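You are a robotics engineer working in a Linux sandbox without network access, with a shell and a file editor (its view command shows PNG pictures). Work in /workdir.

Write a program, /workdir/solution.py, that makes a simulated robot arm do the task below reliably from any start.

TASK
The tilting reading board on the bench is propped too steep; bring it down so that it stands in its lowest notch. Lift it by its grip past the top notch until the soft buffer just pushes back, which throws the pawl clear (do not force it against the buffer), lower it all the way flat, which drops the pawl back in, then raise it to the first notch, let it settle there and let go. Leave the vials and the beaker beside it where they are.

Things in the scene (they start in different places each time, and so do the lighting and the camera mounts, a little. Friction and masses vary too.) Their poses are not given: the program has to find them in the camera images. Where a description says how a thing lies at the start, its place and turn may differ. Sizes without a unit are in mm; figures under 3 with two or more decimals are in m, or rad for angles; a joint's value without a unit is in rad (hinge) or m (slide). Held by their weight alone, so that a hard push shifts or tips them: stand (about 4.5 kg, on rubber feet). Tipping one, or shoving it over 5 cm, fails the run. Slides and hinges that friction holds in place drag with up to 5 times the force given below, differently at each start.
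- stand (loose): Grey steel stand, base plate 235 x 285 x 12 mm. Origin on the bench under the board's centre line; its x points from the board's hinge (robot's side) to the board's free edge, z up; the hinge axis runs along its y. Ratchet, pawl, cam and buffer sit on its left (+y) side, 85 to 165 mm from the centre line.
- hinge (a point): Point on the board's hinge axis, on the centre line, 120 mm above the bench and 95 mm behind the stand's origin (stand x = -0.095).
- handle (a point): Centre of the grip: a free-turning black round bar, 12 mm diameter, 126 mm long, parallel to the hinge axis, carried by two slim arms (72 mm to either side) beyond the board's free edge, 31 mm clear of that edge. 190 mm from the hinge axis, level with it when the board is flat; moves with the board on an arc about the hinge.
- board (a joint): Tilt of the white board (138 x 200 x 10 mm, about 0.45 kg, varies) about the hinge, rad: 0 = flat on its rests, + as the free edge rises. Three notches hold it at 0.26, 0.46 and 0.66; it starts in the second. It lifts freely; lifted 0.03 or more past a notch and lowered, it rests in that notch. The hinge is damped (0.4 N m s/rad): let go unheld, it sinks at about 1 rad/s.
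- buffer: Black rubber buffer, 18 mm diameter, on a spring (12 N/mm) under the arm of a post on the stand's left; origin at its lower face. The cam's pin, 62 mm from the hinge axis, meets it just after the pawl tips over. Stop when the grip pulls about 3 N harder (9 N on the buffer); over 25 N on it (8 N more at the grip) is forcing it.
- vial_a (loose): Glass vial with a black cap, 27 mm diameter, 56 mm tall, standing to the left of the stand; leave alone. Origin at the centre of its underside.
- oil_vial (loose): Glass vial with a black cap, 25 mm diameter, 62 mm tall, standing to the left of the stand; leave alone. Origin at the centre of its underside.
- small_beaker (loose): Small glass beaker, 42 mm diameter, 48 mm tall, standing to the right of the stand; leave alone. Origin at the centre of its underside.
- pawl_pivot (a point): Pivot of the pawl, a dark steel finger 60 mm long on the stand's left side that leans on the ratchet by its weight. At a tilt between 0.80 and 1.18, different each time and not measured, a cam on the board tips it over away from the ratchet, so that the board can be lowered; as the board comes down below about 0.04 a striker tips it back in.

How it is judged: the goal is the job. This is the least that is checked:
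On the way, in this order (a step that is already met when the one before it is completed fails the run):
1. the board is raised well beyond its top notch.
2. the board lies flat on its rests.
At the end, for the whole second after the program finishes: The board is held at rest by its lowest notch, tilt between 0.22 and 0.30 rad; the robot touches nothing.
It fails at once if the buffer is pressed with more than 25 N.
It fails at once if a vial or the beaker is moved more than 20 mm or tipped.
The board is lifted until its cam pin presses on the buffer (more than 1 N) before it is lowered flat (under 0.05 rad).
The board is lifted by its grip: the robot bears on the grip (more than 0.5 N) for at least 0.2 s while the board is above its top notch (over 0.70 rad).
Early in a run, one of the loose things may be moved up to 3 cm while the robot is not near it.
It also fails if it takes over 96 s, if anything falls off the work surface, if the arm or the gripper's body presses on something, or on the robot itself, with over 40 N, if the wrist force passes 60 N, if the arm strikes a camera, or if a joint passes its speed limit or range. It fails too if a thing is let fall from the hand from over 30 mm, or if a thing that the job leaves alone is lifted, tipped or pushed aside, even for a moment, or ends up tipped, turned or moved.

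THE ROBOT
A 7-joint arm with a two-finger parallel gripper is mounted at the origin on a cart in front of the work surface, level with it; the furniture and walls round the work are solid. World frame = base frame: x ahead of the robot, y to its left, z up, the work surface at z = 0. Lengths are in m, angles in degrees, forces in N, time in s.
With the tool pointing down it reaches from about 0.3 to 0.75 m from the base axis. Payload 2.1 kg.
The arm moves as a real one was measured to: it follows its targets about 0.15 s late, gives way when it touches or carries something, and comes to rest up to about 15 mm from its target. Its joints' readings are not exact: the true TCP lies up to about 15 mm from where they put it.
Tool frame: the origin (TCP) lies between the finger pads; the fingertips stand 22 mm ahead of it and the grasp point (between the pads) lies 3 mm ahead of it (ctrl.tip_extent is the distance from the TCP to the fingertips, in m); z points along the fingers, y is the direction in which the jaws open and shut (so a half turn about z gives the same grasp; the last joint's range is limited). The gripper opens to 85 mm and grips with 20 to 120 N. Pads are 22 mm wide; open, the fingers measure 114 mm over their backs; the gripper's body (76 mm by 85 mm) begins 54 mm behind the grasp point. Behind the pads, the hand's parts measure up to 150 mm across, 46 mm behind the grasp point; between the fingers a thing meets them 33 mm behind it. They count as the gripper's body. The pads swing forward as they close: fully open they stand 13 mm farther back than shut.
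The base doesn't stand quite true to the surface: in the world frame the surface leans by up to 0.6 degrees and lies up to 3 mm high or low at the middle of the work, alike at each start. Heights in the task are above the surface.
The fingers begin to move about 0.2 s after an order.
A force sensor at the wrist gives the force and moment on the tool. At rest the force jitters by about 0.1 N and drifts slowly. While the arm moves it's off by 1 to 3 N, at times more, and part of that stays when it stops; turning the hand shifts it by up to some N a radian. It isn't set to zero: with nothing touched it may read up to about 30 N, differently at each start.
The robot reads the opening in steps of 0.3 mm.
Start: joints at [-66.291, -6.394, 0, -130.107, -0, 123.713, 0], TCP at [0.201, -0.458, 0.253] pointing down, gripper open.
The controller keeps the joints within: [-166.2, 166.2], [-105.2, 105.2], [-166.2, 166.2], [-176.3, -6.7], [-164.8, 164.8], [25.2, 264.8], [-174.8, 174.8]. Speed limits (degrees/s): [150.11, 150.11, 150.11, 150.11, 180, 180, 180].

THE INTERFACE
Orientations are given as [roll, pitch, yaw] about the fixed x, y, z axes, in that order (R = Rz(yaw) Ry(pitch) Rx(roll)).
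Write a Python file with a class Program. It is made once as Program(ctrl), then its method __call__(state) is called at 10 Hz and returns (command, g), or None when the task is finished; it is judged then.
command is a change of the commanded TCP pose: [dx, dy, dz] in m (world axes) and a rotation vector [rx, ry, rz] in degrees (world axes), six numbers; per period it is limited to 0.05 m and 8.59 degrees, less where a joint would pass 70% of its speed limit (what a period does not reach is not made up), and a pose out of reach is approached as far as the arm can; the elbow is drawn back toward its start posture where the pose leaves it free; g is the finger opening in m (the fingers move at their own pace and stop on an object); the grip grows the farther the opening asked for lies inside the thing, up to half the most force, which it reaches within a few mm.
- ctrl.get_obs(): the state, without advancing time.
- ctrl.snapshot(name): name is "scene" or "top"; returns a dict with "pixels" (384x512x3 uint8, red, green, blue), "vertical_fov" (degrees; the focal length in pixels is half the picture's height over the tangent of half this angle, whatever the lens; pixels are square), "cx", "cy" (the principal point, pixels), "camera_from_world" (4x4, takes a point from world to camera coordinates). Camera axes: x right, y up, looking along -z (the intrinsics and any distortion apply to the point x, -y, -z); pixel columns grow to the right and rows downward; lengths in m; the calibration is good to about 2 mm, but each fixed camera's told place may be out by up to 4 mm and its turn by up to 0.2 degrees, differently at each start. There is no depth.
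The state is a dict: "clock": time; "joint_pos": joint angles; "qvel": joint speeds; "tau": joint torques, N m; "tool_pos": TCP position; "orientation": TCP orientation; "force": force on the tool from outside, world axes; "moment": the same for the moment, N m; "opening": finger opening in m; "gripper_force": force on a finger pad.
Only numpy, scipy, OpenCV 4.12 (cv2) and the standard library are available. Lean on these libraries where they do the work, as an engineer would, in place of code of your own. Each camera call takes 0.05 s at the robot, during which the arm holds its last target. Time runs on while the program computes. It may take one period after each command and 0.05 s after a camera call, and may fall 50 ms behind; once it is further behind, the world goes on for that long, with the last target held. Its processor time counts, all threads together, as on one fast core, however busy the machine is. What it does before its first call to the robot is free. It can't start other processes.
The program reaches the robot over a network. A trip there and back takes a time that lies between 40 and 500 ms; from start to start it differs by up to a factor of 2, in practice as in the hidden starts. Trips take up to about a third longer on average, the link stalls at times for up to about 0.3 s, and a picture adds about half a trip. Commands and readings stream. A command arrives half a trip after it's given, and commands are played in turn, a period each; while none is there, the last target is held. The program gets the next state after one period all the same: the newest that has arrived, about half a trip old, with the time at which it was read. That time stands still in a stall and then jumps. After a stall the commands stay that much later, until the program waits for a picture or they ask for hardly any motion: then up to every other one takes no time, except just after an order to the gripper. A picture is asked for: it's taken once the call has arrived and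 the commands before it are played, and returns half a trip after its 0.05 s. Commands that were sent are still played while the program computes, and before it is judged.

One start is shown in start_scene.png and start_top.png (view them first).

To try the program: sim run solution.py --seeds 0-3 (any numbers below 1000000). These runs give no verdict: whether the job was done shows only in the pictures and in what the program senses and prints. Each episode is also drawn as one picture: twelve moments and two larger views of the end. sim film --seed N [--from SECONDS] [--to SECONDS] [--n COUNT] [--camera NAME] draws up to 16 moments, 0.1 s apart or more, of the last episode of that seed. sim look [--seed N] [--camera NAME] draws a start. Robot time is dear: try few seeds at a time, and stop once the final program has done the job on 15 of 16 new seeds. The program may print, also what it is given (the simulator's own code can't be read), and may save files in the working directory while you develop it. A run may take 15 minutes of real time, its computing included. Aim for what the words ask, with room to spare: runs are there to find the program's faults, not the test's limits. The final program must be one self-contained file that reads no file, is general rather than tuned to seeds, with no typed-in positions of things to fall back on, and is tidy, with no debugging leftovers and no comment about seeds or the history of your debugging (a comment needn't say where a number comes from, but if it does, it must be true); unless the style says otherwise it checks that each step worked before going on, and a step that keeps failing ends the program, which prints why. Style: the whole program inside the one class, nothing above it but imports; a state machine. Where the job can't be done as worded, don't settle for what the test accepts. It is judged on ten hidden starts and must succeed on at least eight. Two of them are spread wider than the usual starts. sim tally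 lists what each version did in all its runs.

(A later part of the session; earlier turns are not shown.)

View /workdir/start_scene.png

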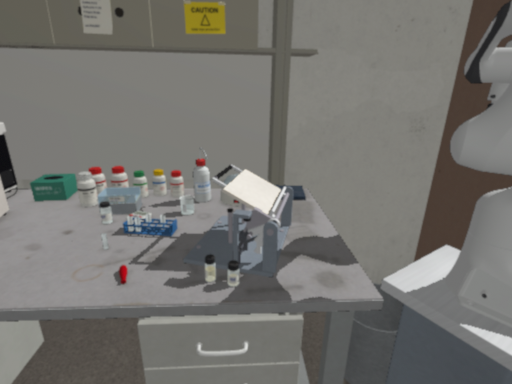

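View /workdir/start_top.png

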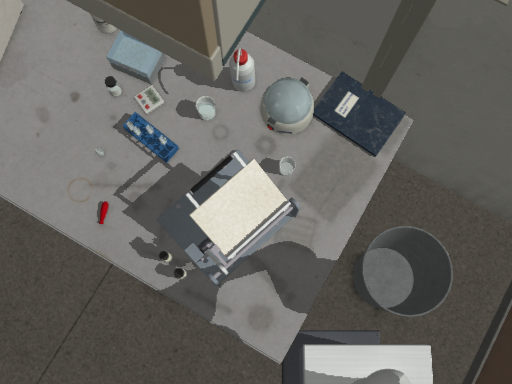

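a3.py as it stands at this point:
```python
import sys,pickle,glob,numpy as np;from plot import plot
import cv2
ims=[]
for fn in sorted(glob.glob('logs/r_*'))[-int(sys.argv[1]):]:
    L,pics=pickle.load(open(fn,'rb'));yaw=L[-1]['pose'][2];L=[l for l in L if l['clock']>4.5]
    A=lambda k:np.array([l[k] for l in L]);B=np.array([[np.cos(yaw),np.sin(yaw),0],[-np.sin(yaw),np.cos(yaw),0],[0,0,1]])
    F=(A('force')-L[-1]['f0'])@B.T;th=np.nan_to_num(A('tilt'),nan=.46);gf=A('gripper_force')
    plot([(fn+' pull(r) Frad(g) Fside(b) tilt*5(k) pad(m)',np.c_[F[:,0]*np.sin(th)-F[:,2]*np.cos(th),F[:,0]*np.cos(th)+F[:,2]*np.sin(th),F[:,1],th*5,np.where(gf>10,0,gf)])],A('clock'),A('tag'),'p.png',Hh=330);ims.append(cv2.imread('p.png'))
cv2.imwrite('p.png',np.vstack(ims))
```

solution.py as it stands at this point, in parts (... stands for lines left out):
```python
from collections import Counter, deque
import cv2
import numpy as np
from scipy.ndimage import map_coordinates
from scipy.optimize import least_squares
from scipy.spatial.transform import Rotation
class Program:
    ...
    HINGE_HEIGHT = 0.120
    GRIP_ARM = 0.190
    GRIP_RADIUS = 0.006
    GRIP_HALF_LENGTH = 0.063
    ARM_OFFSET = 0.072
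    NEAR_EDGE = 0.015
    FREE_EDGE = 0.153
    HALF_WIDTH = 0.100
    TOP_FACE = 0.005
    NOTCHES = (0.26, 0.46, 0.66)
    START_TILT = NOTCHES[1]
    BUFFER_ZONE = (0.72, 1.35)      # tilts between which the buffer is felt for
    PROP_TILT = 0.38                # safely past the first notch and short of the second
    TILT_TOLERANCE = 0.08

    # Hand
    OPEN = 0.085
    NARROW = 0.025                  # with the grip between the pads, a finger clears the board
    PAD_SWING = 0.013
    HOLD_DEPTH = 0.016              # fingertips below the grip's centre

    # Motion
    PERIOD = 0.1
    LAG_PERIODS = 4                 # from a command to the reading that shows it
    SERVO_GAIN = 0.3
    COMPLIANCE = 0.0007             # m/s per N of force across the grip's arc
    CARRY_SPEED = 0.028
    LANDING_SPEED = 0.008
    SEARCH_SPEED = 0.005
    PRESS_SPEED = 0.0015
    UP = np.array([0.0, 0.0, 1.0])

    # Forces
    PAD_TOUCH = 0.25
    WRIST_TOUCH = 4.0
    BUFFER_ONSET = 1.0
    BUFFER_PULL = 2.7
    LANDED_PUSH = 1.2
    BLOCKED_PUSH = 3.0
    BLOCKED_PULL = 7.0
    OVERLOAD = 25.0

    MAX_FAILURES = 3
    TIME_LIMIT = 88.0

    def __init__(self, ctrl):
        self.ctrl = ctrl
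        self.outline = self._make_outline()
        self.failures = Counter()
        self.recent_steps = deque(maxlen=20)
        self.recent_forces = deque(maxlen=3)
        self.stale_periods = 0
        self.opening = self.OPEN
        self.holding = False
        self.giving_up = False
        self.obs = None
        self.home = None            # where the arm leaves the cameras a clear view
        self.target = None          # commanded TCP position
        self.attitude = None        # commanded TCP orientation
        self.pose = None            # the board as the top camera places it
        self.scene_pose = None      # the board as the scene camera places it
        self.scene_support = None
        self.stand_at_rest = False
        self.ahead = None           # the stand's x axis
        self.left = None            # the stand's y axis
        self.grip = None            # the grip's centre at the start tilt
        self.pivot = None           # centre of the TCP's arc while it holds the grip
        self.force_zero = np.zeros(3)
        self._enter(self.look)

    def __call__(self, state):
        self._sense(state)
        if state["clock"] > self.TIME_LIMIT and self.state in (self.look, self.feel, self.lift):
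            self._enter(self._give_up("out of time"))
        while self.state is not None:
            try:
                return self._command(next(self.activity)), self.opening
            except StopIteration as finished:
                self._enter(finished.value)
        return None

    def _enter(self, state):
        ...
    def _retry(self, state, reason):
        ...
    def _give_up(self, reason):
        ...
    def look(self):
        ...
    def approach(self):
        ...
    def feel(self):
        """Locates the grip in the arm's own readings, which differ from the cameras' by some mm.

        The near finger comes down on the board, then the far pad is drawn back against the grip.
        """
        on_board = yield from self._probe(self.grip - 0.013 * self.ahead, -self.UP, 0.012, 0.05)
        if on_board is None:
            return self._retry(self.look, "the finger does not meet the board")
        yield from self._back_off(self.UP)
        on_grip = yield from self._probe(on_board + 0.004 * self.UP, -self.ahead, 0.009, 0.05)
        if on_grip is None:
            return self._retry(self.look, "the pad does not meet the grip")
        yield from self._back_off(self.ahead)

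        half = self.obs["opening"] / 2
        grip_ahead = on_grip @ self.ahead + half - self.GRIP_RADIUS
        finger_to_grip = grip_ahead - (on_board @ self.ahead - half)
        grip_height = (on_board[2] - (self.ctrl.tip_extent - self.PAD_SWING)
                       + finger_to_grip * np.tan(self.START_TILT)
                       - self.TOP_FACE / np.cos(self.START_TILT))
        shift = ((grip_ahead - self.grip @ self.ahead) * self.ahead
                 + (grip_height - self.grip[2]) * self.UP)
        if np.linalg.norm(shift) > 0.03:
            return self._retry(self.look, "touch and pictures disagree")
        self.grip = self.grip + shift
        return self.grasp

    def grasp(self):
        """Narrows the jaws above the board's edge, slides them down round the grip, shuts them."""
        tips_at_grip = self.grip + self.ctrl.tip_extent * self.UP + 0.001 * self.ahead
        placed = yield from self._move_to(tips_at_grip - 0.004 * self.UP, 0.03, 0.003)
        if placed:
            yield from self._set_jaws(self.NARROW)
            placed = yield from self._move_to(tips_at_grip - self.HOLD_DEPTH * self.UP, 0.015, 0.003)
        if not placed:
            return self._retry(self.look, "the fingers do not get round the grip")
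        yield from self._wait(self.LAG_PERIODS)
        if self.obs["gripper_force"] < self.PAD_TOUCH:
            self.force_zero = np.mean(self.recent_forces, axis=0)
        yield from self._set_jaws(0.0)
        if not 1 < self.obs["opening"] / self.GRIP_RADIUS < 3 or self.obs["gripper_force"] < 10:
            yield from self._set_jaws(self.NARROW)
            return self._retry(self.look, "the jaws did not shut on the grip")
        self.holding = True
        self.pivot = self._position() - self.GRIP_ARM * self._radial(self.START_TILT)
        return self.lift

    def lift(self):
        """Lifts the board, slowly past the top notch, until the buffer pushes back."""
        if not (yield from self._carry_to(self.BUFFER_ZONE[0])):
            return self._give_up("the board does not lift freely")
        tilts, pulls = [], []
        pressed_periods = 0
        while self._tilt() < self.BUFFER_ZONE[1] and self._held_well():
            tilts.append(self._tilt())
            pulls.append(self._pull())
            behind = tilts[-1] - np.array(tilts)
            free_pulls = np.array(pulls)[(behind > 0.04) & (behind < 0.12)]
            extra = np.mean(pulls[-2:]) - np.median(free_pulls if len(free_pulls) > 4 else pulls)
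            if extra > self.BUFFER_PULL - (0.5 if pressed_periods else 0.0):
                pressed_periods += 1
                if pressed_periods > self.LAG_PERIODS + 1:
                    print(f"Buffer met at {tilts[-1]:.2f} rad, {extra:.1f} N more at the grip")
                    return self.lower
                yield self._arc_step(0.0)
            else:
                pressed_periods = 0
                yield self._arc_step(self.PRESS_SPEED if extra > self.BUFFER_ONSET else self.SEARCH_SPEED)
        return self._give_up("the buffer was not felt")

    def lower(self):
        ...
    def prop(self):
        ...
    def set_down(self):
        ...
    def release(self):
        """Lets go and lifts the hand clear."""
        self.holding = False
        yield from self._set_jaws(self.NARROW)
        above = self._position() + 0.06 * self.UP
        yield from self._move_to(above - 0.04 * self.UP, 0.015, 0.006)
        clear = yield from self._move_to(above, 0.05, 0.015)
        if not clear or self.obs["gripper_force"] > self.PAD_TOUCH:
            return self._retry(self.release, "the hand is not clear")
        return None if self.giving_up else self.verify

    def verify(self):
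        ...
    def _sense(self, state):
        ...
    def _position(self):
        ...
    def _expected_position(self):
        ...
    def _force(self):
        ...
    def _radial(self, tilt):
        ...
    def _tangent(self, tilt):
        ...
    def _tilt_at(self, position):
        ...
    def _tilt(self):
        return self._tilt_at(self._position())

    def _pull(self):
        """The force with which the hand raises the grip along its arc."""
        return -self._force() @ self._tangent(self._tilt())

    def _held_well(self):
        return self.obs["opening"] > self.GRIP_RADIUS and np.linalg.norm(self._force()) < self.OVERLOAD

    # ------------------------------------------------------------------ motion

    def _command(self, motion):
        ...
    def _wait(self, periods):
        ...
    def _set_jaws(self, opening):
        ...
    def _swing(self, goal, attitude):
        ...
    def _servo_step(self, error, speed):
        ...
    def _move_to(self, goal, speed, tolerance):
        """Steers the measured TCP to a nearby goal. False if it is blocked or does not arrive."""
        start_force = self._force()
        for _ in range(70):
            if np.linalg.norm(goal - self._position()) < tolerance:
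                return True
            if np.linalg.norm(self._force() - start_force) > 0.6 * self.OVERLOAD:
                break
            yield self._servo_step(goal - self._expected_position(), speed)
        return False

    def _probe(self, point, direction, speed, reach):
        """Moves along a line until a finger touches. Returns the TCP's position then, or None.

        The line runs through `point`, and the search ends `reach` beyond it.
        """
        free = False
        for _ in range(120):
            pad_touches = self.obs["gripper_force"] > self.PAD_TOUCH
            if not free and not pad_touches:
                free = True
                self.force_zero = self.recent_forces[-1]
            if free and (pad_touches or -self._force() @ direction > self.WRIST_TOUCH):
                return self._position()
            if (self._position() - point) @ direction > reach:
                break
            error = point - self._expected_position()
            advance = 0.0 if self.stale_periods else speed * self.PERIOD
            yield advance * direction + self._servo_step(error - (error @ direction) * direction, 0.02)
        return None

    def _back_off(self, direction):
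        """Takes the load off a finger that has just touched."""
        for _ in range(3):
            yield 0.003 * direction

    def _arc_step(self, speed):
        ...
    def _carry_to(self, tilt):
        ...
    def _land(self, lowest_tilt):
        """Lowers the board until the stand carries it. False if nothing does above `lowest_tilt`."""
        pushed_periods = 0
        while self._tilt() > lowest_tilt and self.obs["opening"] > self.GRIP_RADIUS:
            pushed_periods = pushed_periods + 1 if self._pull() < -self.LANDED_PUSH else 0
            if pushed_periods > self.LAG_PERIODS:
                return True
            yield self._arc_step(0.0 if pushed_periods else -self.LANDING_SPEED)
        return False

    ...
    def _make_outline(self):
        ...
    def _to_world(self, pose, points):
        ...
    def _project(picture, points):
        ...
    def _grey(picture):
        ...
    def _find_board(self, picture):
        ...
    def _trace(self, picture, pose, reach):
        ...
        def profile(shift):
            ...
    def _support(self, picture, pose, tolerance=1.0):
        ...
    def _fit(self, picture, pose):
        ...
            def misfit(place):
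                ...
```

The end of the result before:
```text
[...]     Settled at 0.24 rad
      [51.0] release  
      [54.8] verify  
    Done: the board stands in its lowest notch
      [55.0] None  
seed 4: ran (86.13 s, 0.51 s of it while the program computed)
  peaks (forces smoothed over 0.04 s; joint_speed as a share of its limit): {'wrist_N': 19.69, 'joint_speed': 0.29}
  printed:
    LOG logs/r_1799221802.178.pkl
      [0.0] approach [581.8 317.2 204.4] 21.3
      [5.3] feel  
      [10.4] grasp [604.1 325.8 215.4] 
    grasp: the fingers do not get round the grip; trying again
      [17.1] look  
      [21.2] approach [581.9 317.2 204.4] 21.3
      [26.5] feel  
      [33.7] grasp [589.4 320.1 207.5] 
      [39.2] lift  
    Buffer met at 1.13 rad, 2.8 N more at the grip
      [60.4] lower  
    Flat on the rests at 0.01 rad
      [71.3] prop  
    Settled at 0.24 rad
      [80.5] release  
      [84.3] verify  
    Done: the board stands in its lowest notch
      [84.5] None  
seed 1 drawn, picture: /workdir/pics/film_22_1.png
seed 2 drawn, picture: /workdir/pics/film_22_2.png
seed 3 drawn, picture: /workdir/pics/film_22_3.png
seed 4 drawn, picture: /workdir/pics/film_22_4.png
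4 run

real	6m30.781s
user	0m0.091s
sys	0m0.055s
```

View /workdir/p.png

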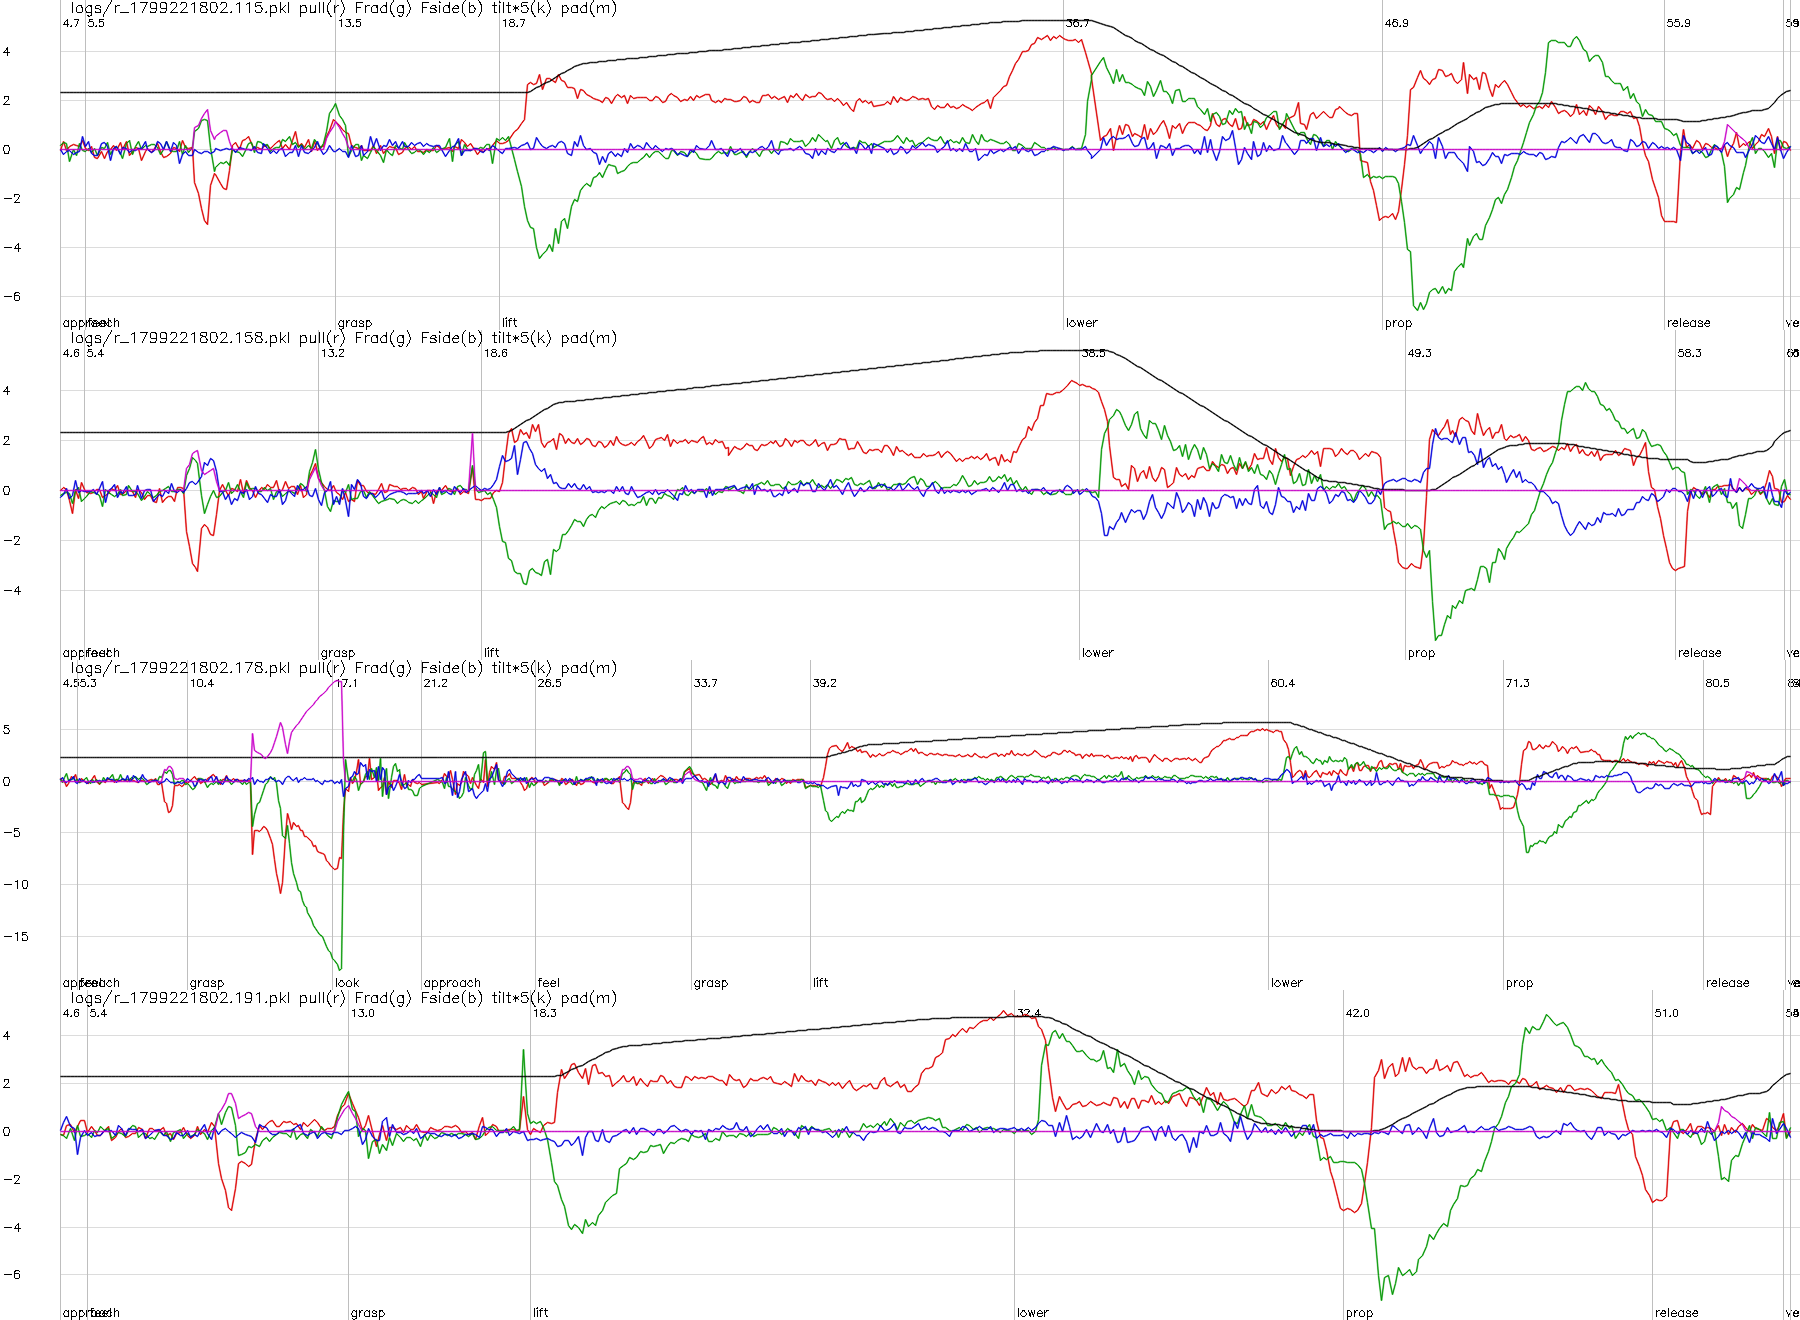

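```bash
cd /workdir; cat > a4.py <<'E'
import sys,pickle,numpy as np
np.set_printoptions(suppress=True,precision=1,linewidth=170)
L,pics=pickle.load(open(sys.argv[1],'rb'));t0,t1=map(float,sys.argv[2:4])
L0=[l for l in L if t0<l['clock']<t1];yaw=L0[0]['pose'][2];H=L0[0]['grip'];B=np.array([[np.cos(yaw),np.sin(yaw),0],[-np.sin(yaw),np.cos(yaw),0],[0,0,1]])
for l in L0: print(f"{l['clock']:.2f}",l['tag'],B@(l['tool_pos']-H)*1e3,B@(l['cmd']-H)*1e3,B@(l['force']-L0[0]['force']),round(l['gripper_force'],2),round(l['opening']*1e3,1))
E
python3 a4.py logs/r_1799221802.178.pkl 8.7 11.2; echo;  python3 a4.py logs/r_1799221802.115.pkl 8.5 14.5; echo;python3 a4.py logs/r_1799221802.115.pkl 55.5 60
```

```text
8.73 feel [-12.9   0.1  -6.7] [-10.7   2.6 -12.3] [0. 0. 0.] 0.0 85.1
8.84 feel [-12.9   0.1  -8.1] [-10.8   2.6 -13.5] [-0.2  0.1  0. ] 0.0 85.1
8.94 feel [-12.9   0.1  -9.3] [-10.8   2.6 -14.7] [ 0.1  0.1 -0.1] 0.0 85.1
9.04 feel [-13.    0.1 -10.5] [-10.8   2.6 -15.9] [-0.3  0.1  0.4] 0.0 85.1
9.14 feel [-13.    0.  -11.7] [-10.8   2.6 -17.1] [ 0.1 -0.3  0.6] 0.0 85.1
9.23 feel [-13.    0.  -12.8] [-10.8   2.6 -18.3] [ 0.1 -0.1  0.4] 0.0 85.1
9.33 feel [-12.8   0.1 -13.6] [-10.8   2.6 -15.3] [-0.2 -0.   2.3] 1.08 85.1
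9.43 feel [-12.8   0.  -13.7] [-10.8   2.6 -12.3] [-0.4  0.2  2.4] 1.06 85.1
9.54 feel [-12.8   0.1 -13.8] [-10.8   2.6  -9.3] [-0.5  0.1  3.2] 1.36 85.1
9.64 feel [-12.8   0.1 -13.8] [-11.7   2.6 -10.4] [-0.5 -0.1  3.2] 1.37 85.1
9.73 feel [-12.8   0.1 -13.7] [-12.6   2.6 -11.5] [-0.6 -0.2  2.5] 1.11 85.1
9.83 feel [-12.7   0.1 -13.4] [-13.5   2.6 -11.5] [-0.7 -0.2  0.3] 0.24 85.1
9.94 feel [-12.7   0.2 -13.2] [-14.4   2.6 -10.7] [-0.4 -0.1  0.4] 0.17 85.1
10.03 feel [-12.7   0.2 -13.3] [-15.3   2.5  -9.2] [-0.4 -0.2  0.3] 0.22 85.1
10.12 feel [-12.7   0.2 -13.3] [-12.3   2.5  -9.2] [-0.3 -0.2  0.6] 0.25 85.1
10.23 feel [-12.7   0.2 -13.3] [-9.3  2.5 -9.2] [-0.3 -0.2  0.5] 0.28 85.1
10.33 feel [-12.7   0.4 -13. ] [-6.3  2.5 -9.2] [-0.5  0.  -0. ] 0.0 85.1
10.43 grasp [-12.6   0.6 -12.5] [-4.5  2.5 -6.7] [-0.5  0.3  0.2] 0.0 85.1
10.53 grasp [-12.5   0.3 -12.4] [-2.8  2.5 -4.3] [-0.5  0.1 -0.1] 0.0 85.1
10.63 grasp [-11.7  -0.3 -11.6] [-1.   2.5 -1.9] [-0.7 -0.  -0.5] 0.0 85.1
10.73 grasp [-9.7 -0.6 -9.4] [0.9 2.6 0.4] [-0.5 -0.5 -0.6] 0.0 85.1
10.84 grasp [-6.9 -0.5 -6.3] [3.  2.6 2.6] [-0.3 -0.3 -0.2] 0.0 85.1
10.94 grasp [-4.5 -0.3 -3.4] [5.1 2.6 4.8] [ 0.2  0.2 -0.1] 0.0 85.1
11.03 grasp [-2.3 -0.2 -0.9] [7.1 2.6 7. ] [0.  0.1 0.4] 0.0 85.1
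11.14 grasp [ 0.4 -0.1  1.7] [9.1 2.6 9.2] [0.  0.  0.2] 0.0 85.1

8.57 feel [-12.9   0.   -3.5] [-10.4   2.   -9.6] [0. 0. 0.] 0.0 85.1
8.67 feel [-12.9   0.   -4.6] [-10.5   2.  -10.8] [0.2 0.1 0.4] 0.0 85.1
8.78 feel [-13.    0.   -5.9] [-10.5   2.  -12. ] [-0.1 -0.   0.3] 0.0 85.1
8.88 feel [-13.    0.   -7.1] [-10.5   2.  -13.2] [ 0.1 -0.   0.4] 0.0 85.1
8.97 feel [-12.8   0.   -8. ] [-10.5   2.  -10.2] [0.1 0.2 1.9] 0.9 85.1
9.07 feel [-12.8   0.   -8. ] [-10.5   2.   -7.2] [-0.   0.1  2.4] 0.96 85.1
9.17 feel [-12.8   0.   -8.2] [-10.5   2.   -4.2] [-0.   0.1  3.1] 1.27 85.1
9.27 feel [-12.7   0.   -8.3] [-11.4   2.   -5.2] [-0.2  0.1  3.5] 1.46 85.1
9.38 feel [-12.7   0.1  -8.3] [-12.3   2.   -6.3] [-0.3  0.1  3.7] 1.6 85.1
9.47 feel [-12.6   0.1  -8.1] [-13.2   2.   -6.2] [-0.5  0.1  1.8] 0.77 85.1
9.57 feel [-12.6   0.   -7.7] [-14.1   2.   -5.4] [-1.2  0.1  0.9] 0.4 85.1
9.62 feel [-12.6   0.   -7.7] [-15.    2.   -3.9] [-1.1  0.2  1. ] 0.53 85.1
9.78 feel [-12.6   0.   -7.8] [-15.9   2.   -3.1] [-1.1  0.2  1.4] 0.7 85.1
9.88 feel [-12.6   0.   -7.8] [-16.8   2.   -2.9] [-1.2  0.2  1.6] 0.76 85.1
9.97 feel [-12.6   0.   -7.8] [-17.7   2.   -2.8] [-1.2  0.3  1.7] 0.75 85.1
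10.06 feel [-12.6   0.   -7.6] [-18.6   2.   -2.5] [-0.9  0.2  0.9] 0.32 85.1
10.18 feel [-12.5  -0.   -7. ] [-19.5   2.   -2. ] [0.1 0.2 0.3] 0.0 85.1
10.28 feel [-12.3  -0.1  -6.1] [-20.4   2.1  -1.7] [0.1 0.1 0.1] 0.0 85.1
10.38 feel [-12.8  -0.1  -5.6] [-21.3   2.1  -1.6] [-0.1  0.3  0.3] 0.0 85.1
10.47 feel [-13.8  -0.1  -5.5] [-22.2   2.1  -1.5] [-0.1  0.2 -0. ] 0.0 85.1
10.57 feel [-14.9  -0.1  -5.3] [-23.1   2.1  -1.4] [0.2 0.2 0. ] 0.0 85.1
10.67 feel [-15.7  -0.1  -4.9] [-24.    2.2  -1.3] [0.5 0.2 0. ] 0.0 85.1
10.78 feel [-16.9  -0.1  -4.4] [-24.9   2.2  -1.2] [0.4 0.2 0.3] 0.0 85.1
10.88 feel [-18.   -0.   -4.2] [-25.8   2.2  -1.3] [-0.1  0.3  0.3] 0.0 85.1
10.97 feel [-19.1  -0.   -4.1] [-26.7   2.2  -1.3] [0.3 0.1 0.5] 0.0 85.1
11.07 feel [-20.2  -0.   -4. ] [-27.6   2.2  -1.3] [0.3 0.1 0.5] 0.0 85.1
11.17 feel [-21.2   0.   -3.9] [-28.5   2.2  -1.3] [0.2 0.5 0.4] 0.0 85.1
11.27 feel [-22.3   0.   -3.9] [-29.4   2.2  -1.3] [0.3 0.2 0.4] 0.0 85.1
11.37 feel [-23.2   0.   -3.9] [-30.3   2.2  -1.3] [-0.   0.   0.3] 0.0 85.1
11.47 feel [-24.1   0.   -3.9] [-31.2   2.2  -1.3] [0.1 0.2 0.3] 0.0 85.1
11.57 feel [-25.1   0.   -3.9] [-32.1   2.2  -1.3] [0.2 0.1 0.2] 0.0 85.1
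11.67 feel [-26.   -0.   -3.9] [-33.    2.2  -1.3] [0.3 0.2 0.1] 0.0 85.1
11.77 feel [-26.9  -0.   -3.9] [-33.9   2.2  -1.3] [0.4 0.3 0.6] 0.0 85.1
11.87 feel [-27.8  -0.   -3.9] [-34.8   2.2  -1.3] [ 0.4 -0.1  0.4] 0.0 85.1
11.97 feel [-28.8  -0.   -4. ] [-35.7   2.2  -1.3] [0.5 0.1 0.6] 0.0 85.1
12.07 feel [-29.7  -0.   -4. ] [-36.6   2.2  -1.3] [0.4 0.1 0.2] 0.0 85.1
12.17 feel [-30.5  -0.   -3.9] [-37.5   2.2  -1.3] [ 0.6  0.4 -0.1] 0.0 85.1
12.28 feel [-31.5  -0.   -3.9] [-38.4   2.2  -1.3] [ 0.1 -0.1  0.3] 0.0 85.1
12.37 feel [-32.3  -0.   -3.9] [-39.3   2.3  -1.3] [0.3 0.4 0.3] 0.0 85.1
12.47 feel [-33.3  -0.   -3.9] [-40.2   2.3  -1.3] [0.  0.1 0.3] 0.0 85.1
12.57 feel [-34.2  -0.   -3.9] [-41.1   2.3  -1.3] [0.4 0.1 0.1] 0.0 85.1
12.68 feel [-35.1  -0.   -3.9] [-42.    2.3  -1.3] [0.  0.2 0.5] 0.0 85.1
12.78 feel [-36.   -0.   -3.9] [-42.9   2.3  -1.3] [0.5 0.3 0.3] 0.0 85.1
12.88 feel [-36.9  -0.   -3.9] [-43.8   2.3  -1.3] [0.2 0.5 0.5] 0.0 85.1
12.97 feel [-37.9  -0.   -3.9] [-44.7   2.3  -1.3] [0.1 0.2 0.3] 0.0 85.1
13.07 feel [-38.8  -0.   -3.9] [-45.6   2.3  -1.3] [0.3 0.  0.4] 0.0 85.1
13.18 feel [-39.1   0.   -3.8] [-42.6   2.3  -1.3] [0.9 0.1 0.2] 0.43 85.1
13.28 feel [-39.2   0.   -3.7] [-39.6   2.3  -1.3] [1.7 0.4 0.3] 0.68 85.1
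13.38 feel [-39.3   0.   -3.7] [-36.6   2.3  -1.3] [2.1 0.1 0.1] 0.92 85.1
13.46 grasp [-39.4   0.   -3.6] [-34.3   2.3   0.6] [2.2 0.1 0.2] 1.12 85.1
13.57 grasp [-39.4   0.   -3.5] [-32.    2.3   2.6] [1.7 0.2 0.1] 0.87 85.1
13.68 grasp [-39.3   0.   -3.5] [-29.7   2.3   4.4] [1.5 0.1 0.2] 0.65 85.1
13.78 grasp [-39.2   0.1  -3.5] [-27.2   2.3   6.1] [1.2 0.1 0.2] 0.43 85.1
13.86 grasp [-39.    0.1  -3.2] [-24.6   2.3   7.7] [ 0.  -0.1 -0.3] 0.06 85.1
13.97 grasp [-37.3   0.2  -1.3] [-22.1   2.3   9.3] [0.1 0.4 0.2] 0.0 85.1
14.07 grasp [-34.8   0.2   1.6] [-19.5   2.3  10.8] [ 0.2 -0.1  0.4] 0.0 85.1
14.18 grasp [-32.2   0.2   4.5] [-16.8   2.2  12.2] [ 0.2 -0.   0.4] 0.0 85.1
14.28 grasp [-29.7   0.1   6.9] [-14.1   2.2  13.5] [-0.3  0.4  0.1] 0.0 85.1
14.36 grasp [-27.2   0.1   8.3] [-11.4   2.2  14.8] [-0.2 -0.   0.3] 0.0 85.1
14.47 grasp [-23.3   0.    9.6] [-8.9  2.2 16.3] [-0.3  0.1  0.3] 0.0 85.1

55.57 prop [ 13.3   0.4 -29.8] [ 18.7   2.8 -33.9] [0. 0. 0.] 58.96 9.2
55.67 prop [ 13.4   0.4 -30. ] [ 18.8   2.8 -33.9] [-0.1 -0.2  0.4] 58.99 9.2
55.77 prop [ 13.4   0.4 -30.2] [ 18.9   2.8 -33.9] [-0.3 -0.1  1.1] 59.02 9.2
55.88 release [ 13.5   0.4 -30.3] [ 18.9   2.8 -33.9] [-0.6 -0.2  1.2] 59.02 9.2
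55.98 release [ 13.5   0.4 -30.3] [ 18.9   2.8 -33.9] [-0.6 -0.1  1.2] 59.02 9.2
56.08 release [ 13.5   0.4 -30.3] [ 18.9   2.8 -33.9] [-0.7 -0.2  1.2] 59.01 9.2
56.17 release [ 13.5   0.4 -30.3] [ 18.9   2.8 -33.9] [-0.9 -0.1  1.2] 59.02 9.2
56.27 release [ 13.5   0.4 -30.3] [ 18.9   2.8 -33.9] [-0.8 -0.2  1.2] 59.02 9.2
56.38 release [ 13.2   0.4 -31.7] [ 18.9   2.8 -33.9] [-0.6 -0.7 -1.7] 0.0 23.7
56.47 release [ 12.7   0.4 -33.6] [ 18.9   2.8 -33.9] [-0.4  0.3 -2.6] 0.0 25.1
56.58 release [ 12.6   0.4 -34.5] [ 18.9   2.8 -32.4] [-0.6  0.1 -1.9] 0.0 25.1
56.67 release [ 12.9   0.4 -34.2] [ 18.8   2.8 -30.9] [-0.6 -0.  -2. ] 0.0 25.1
56.77 release [ 13.1   0.4 -33.9] [ 18.8   2.8 -29.4] [-0.9 -0.4 -1.9] 0.0 25.1
56.88 release [ 13.2   0.4 -33.8] [ 18.7   2.8 -27.9] [-0.7 -0.3 -2.2] 0.0 25.1
56.98 release [ 13.5   0.4 -33.4] [ 18.6   2.8 -26.4] [-0.7 -0.4 -2.1] 0.0 25.1
57.07 release [ 14.3   0.3 -32.5] [ 18.5   2.8 -24.9] [-0.8 -0.2 -1.9] 0.0 25.1
57.17 release [ 15.3   0.3 -31.3] [ 18.1   2.8 -23.4] [-1.  -0.1 -2.1] 0.0 25.1
57.27 release [ 16.3   0.2 -30.1] [ 17.7   2.9 -22. ] [-0.9 -0.5 -2.1] 0.0 25.1
57.38 release [ 17.1   0.1 -29.1] [ 17.1   2.9 -20.6] [-0.7 -0.4 -1.9] 0.0 25.1
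57.48 release [ 17.9   0.1 -28.2] [ 16.5   2.9 -19.2] [-0.5 -0.1 -1.9] 0.0 25.1
57.58 release [ 18.6   0.1 -27.3] [ 15.7   3.  -17.9] [-0.6 -0.1 -1.8] 0.0 25.1
57.67 release [ 19.3   0.1 -26.4] [ 14.9   3.  -16.7] [-0.8 -0.3 -1.9] 0.0 25.1
57.77 release [ 19.8   0.  -25.7] [ 14.    3.1 -15.5] [-1.3 -0.  -2.1] 0.32 25.1
57.88 release [ 19.9   0.  -24.9] [ 13.1   3.1 -14.3] [-2.9  0.1 -2.1] 0.99 25.1
57.96 release [ 19.9   0.  -24.2] [ 12.1   3.2 -13.2] [-2.6 -0.1 -2.3] 0.91 25.1
58.07 release [ 19.9   0.  -22.7] [ 11.    3.2 -12.1] [-2.4 -0.1 -2.6] 0.78 25.1
58.17 release [ 19.8   0.  -21.1] [ 10.    3.3 -11.5] [-2.  -0.3 -2.9] 0.64 25.1
58.27 release [ 19.7   0.  -19.5] [  9.1   3.3 -11.2] [-2.3 -0.4 -2.4] 0.52 25.1
58.38 release [ 19.7   0.  -18.1] [  8.1   3.4 -11.1] [-1.5 -0.3 -2.3] 0.4 25.1
58.47 release [ 19.6   0.  -16.8] [  7.2   3.5 -11. ] [-1.3 -0.5 -2.2] 0.3 25.1
58.58 release [ 19.5   0.  -15.7] [  6.3   3.5 -11. ] [-0.4 -0.2 -2.1] 0.02 25.1
58.67 release [ 19.    0.1 -15. ] [  5.5   3.5 -11. ] [-0.2 -0.  -1.7] 0.0 25.1
58.77 release [ 18.    0.3 -14.7] [ 5.3  3.5 -6. ] [-0.8  0.4 -2.1] 0.0 25.1
58.87 release [ 16.9   0.3 -14.7] [ 5.1  3.5 -1. ] [-0.6  0.2 -2.1] 0.0 25.1
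58.98 release [ 15.6   0.4 -14.7] [4.9 3.5 4. ] [-0.5  0.1 -2.4] 0.0 25.1
59.08 release [ 14.6   0.5 -14.6] [4.8 3.5 9. ] [-0.6  0.  -2.3] 0.0 25.1
59.17 release [ 14.7   0.5 -12.5] [ 4.4  3.5 14. ] [-0.8  0.3 -2.7] 0.0 25.1
59.27 release [14.9  0.4 -7.8] [ 4.   3.5 18. ] [-0.7  0.  -2.4] 0.0 25.1
59.38 release [14.1  0.4 -1.9] [ 3.8  3.5 20.5] [-1.4 -0.2 -1.9] 0.0 25.1
59.48 release [13.   0.4  3.9] [ 4.   3.5 22. ] [-0.2  0.3 -2.1] 0.0 25.1
59.58 release [11.9  0.4  9. ] [ 4.5  3.5 23.1] [-0.4 -0.2 -1.6] 0.0 25.1
59.67 verify [11.   0.4 13.2] [ 4.5  3.5 23.1] [-0.5 -0.6 -2.1] 0.0 25.1
59.77 verify [10.2  0.5 16.2] [ 4.5  3.5 23.1] [-0.5 -0.4 -2. ] 0.0 25.1
59.88 end [ 9.8  0.5 18. ] [ 4.5  3.5 23.1] [-0.6 -0.1 -1.7] 0.0 25.1
```

```bash
cd /workdir; python3 - <<'E'
s=open('solution.py').read()
def rep(a,b):
    global s
    assert s.count(a)==1,a
    s=s.replace(a,b)
rep("""        if on_board is None:
            return self._retry(self.look, "the finger does not meet the board")
        yield from self._back_off(self.UP)
""","""        if on_board is None or not (yield from self._back_off(self.UP)):
            return self._retry(self.look, "the board is not where expected")
""")
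rep("""        if on_grip is None:
            return self._retry(self.look, "the pad does not meet the grip")
        yield from self._back_off(self.ahead)
""","""        if on_grip is None or not (yield from self._back_off(self._radial(self.START_TILT))):
            return self._retry(self.look, "the grip is not where expected")
""")
rep("""        free = False
        for _ in range(120):
            pad_touches = self.obs["gripper_force"] > self.PAD_TOUCH
            if not free and not pad_touches:
                free = True
                self.force_zero = self.recent_forces[-1]
            if free and (pad_touches or -self._force() @ direction > self.WRIST_TOUCH):
                return self._position()
""","""        start_force = self._force()
        for _ in range(120):
            if self._pad_touches() or (start_force - self._force()) @ direction > self.WRIST_TOUCH:
                return self._position()
""")
rep('''        """Takes the load off a finger that has just touched."""
        for _ in range(3):
            yield 0.003 * direction
''','''        """Draws back a finger that has just touched until the sticky arm has really let it go."""
        touched_at = self._position()
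        for period in range(25):
            if (self._position() - touched_at) @ direction > 0.0015 and not self._pad_touches():
                return True
            yield (0.003 if period < 3 else 0.001) * direction
        return False
''')
rep("""    def _held_well(self):""","""    def _pad_touches(self):
        return self.obs["gripper_force"] > self.PAD_TOUCH

    def _held_well(self):""")
rep("""        if self.obs["gripper_force"] < self.PAD_TOUCH:
            self.force_zero = np.mean(self.recent_forces, axis=0)
""","""        if self.obs["gripper_force"] < 2 * self.PAD_TOUCH:
            self.force_zero = np.mean(self.recent_forces, axis=0)
""".replace("""self.obs["gripper_force"] < 2 * self.PAD_TOUCH""","not self._pad_touches()"))
rep("""        placed = yield from self._move_to(tips_at_grip - 0.004 * self.UP, 0.03, 0.003)
        if placed:
""","""        placed = yield from self._move_to(tips_at_grip - 0.004 * self.UP, 0.03, 0.003)
        if placed:
            self.force_zero = np.mean(self.recent_forces, axis=0)
""")
rep("""if not clear or self.obs["gripper_force"] > self.PAD_TOUCH:""","if not clear or self._pad_touches():")
rep("> 0.6 * self.OVERLOAD:","> self.COLLISION:")
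rep("    OVERLOAD = 25.0\n","    COLLISION = 10.0\n    OVERLOAD = 25.0\n")
rep("    TIME_LIMIT = 88.0\n","")
rep("""        if state["clock"] > self.TIME_LIMIT and self.state in (self.look, self.feel, self.lift):
            self._enter(self._give_up("out of time"))
""","")
rep("""        while self._tilt() < self.BUFFER_ZONE[1] and self._held_well():
            tilts""","""        for _ in range(350):
            if self._tilt() > self.BUFFER_ZONE[1] or not self._held_well():
                break
            tilts""")
rep("""        while self._tilt() > lowest_tilt and self.obs["opening"] > self.GRIP_RADIUS:
""","""        for _ in range(350):
            if self._tilt() < lowest_tilt or self.obs["opening"] < self.GRIP_RADIUS:
                break
""")
rep("SEARCH_SPEED = 0.005","SEARCH_SPEED = 0.0065")
rep("PRESS_SPEED = 0.0015","PRESS_SPEED = 0.002")
rep("""    PAD_SWING = 0.013
""","""    LET_GO = 0.034                  # leaves room for the arm's sideways drift as it rises
    PAD_SWING = 0.013               # how far back the pads stand when fully open
""")
rep("""        self.holding = False
        yield from self._set_jaws(self.NARROW)
""","""        self.holding = False
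        yield from self._set_jaws(self.LET_GO)
""")
rep("""        yield from self._set_jaws(0.0)
        if not 1""","""        yield from self._set_jaws(0.0)
        if not 1""")
open('solution.py','w').write(s)
E
cat > inj.txt <<'E'
Log = Program
class Program(Log):
    def look(s):
        nxt = yield from Log.look(s)
        k = int(round(np.degrees(s.pose[2])))
        e = {57:(15,0,-12),41:(-15,10,12),32:(15,-10,12),21:(-18,0,-12)}[k]
        print('true', s.grip*1e3, 'inject', e)
        s.grip = s.grip + 1e-3*(e[0]*s.ahead+e[1]*s.left+e[2]*s.UP)
        return nxt
    def lift(s):
        yield from s._wait(3)
        print('force', s._force())
        return None
E
cat solution.py wrap.txt inj.txt > devinj.py; sim run devinj.py --seeds 1-4; python3 a3.py 4
```

View /workdir/p.png

```text
seed 1: ran (20.87 s, 0.24 s of it while the program computed)
  peaks (forces smoothed over 0.04 s; joint_speed as a share of its limit): {'wrist_N': 3.52, 'joint_speed': 0.21}
  printed:
    LOG logs/r_1799222259.262.pkl
    true [475.37203419 324.68199764 204.35014032] inject (15, 0, -12)
      [0.0] approach [483.6 337.2 192.4] 56.6
      [5.4] feel  
      [14.0] grasp [473.3 321.5 207.6] 
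      [19.1] lift  
    force [-0.79238942 -0.76466148  0.19169662]
      [19.4] None  
seed 2: ran (21.52 s, 0.24 s of it while the program computed)
  peaks (forces smoothed over 0.04 s; joint_speed as a share of its limit): {'wrist_N': 4.27, 'joint_speed': 0.25}
  printed:
    LOG logs/r_1799222259.030.pkl
    true [535.94509586 417.07344668 204.35014032] inject (-15, 10, 12)
      [0.0] approach [518.1 414.6 216.4] 41.4
      [5.6] feel  
      [14.7] grasp [527.4 422.9 208.1] 
      [19.8] lift  
    force [ 0.17063918 -0.00245569  0.18849562]
      [20.1] None  
seed 3: ran (32.28 s, 0.52 s of it while the program computed)
  peaks (forces smoothed over 0.04 s; joint_speed as a share of its limit): {'wrist_N': 3.75, 'joint_speed': 0.29}
  printed:
    LOG logs/r_1799222259.349.pkl
    true [557.17663084 378.0602546  204.35014032] inject (15, -10, 12)
      [0.0] approach [575.2 377.6 216.4] 32.1
    approach: the stand seems to have moved; trying again
      [4.2] look  
    true [557.16172404 378.04935342 204.35014032] inject (15, -10, 12)
      [9.5] approach [575.2 377.6 216.4] 32.1
      [15.0] feel  
      [25.4] grasp [565.4 371.4 207.8] 
      [30.5] lift  
    force [-0.50668354 -0.56679225  0.14143164]
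      [30.8] None  
seed 4: ran (50.07 s, 0.75 s of it while the program computed)
  peaks (forces smoothed over 0.04 s; joint_speed as a share of its limit): {'wrist_N': 5.13, 'joint_speed': 0.29}
  printed:
    LOG logs/r_1799222259.061.pkl
    true [581.84782968 317.15850237 204.35014032] inject (-18, 0, -12)
      [0.0] approach [565.1 310.6 192.4] 21.3
      [5.5] feel  
    feel: the grip is not where expected; trying again
      [12.6] look  
    true [581.9103422  317.14251571 204.35014032] inject (-18, 0, -12)
      [17.5] approach [565.1 310.6 192.4] 21.3
      [23.1] feel  
    feel: the grip is not where expected; trying again
      [30.4] look  
    true [581.89571264 317.13110145 204.35014032] inject (-18, 0, -12)
      [35.3] approach [565.1 310.6 192.4] 21.3
      [41.2] feel  
    Giving up: feel keeps failing: the grip is not where expected
      [48.6] None  
seed 1 drawn, picture: /workdir/pics/film_26_1.png
seed 2 drawn, picture: /workdir/pics/film_26_2.png
seed 3 drawn, picture: /workdir/pics/film_26_3.png
seed 4 drawn, picture: /workdir/pics/film_26_4.png
4 run
```

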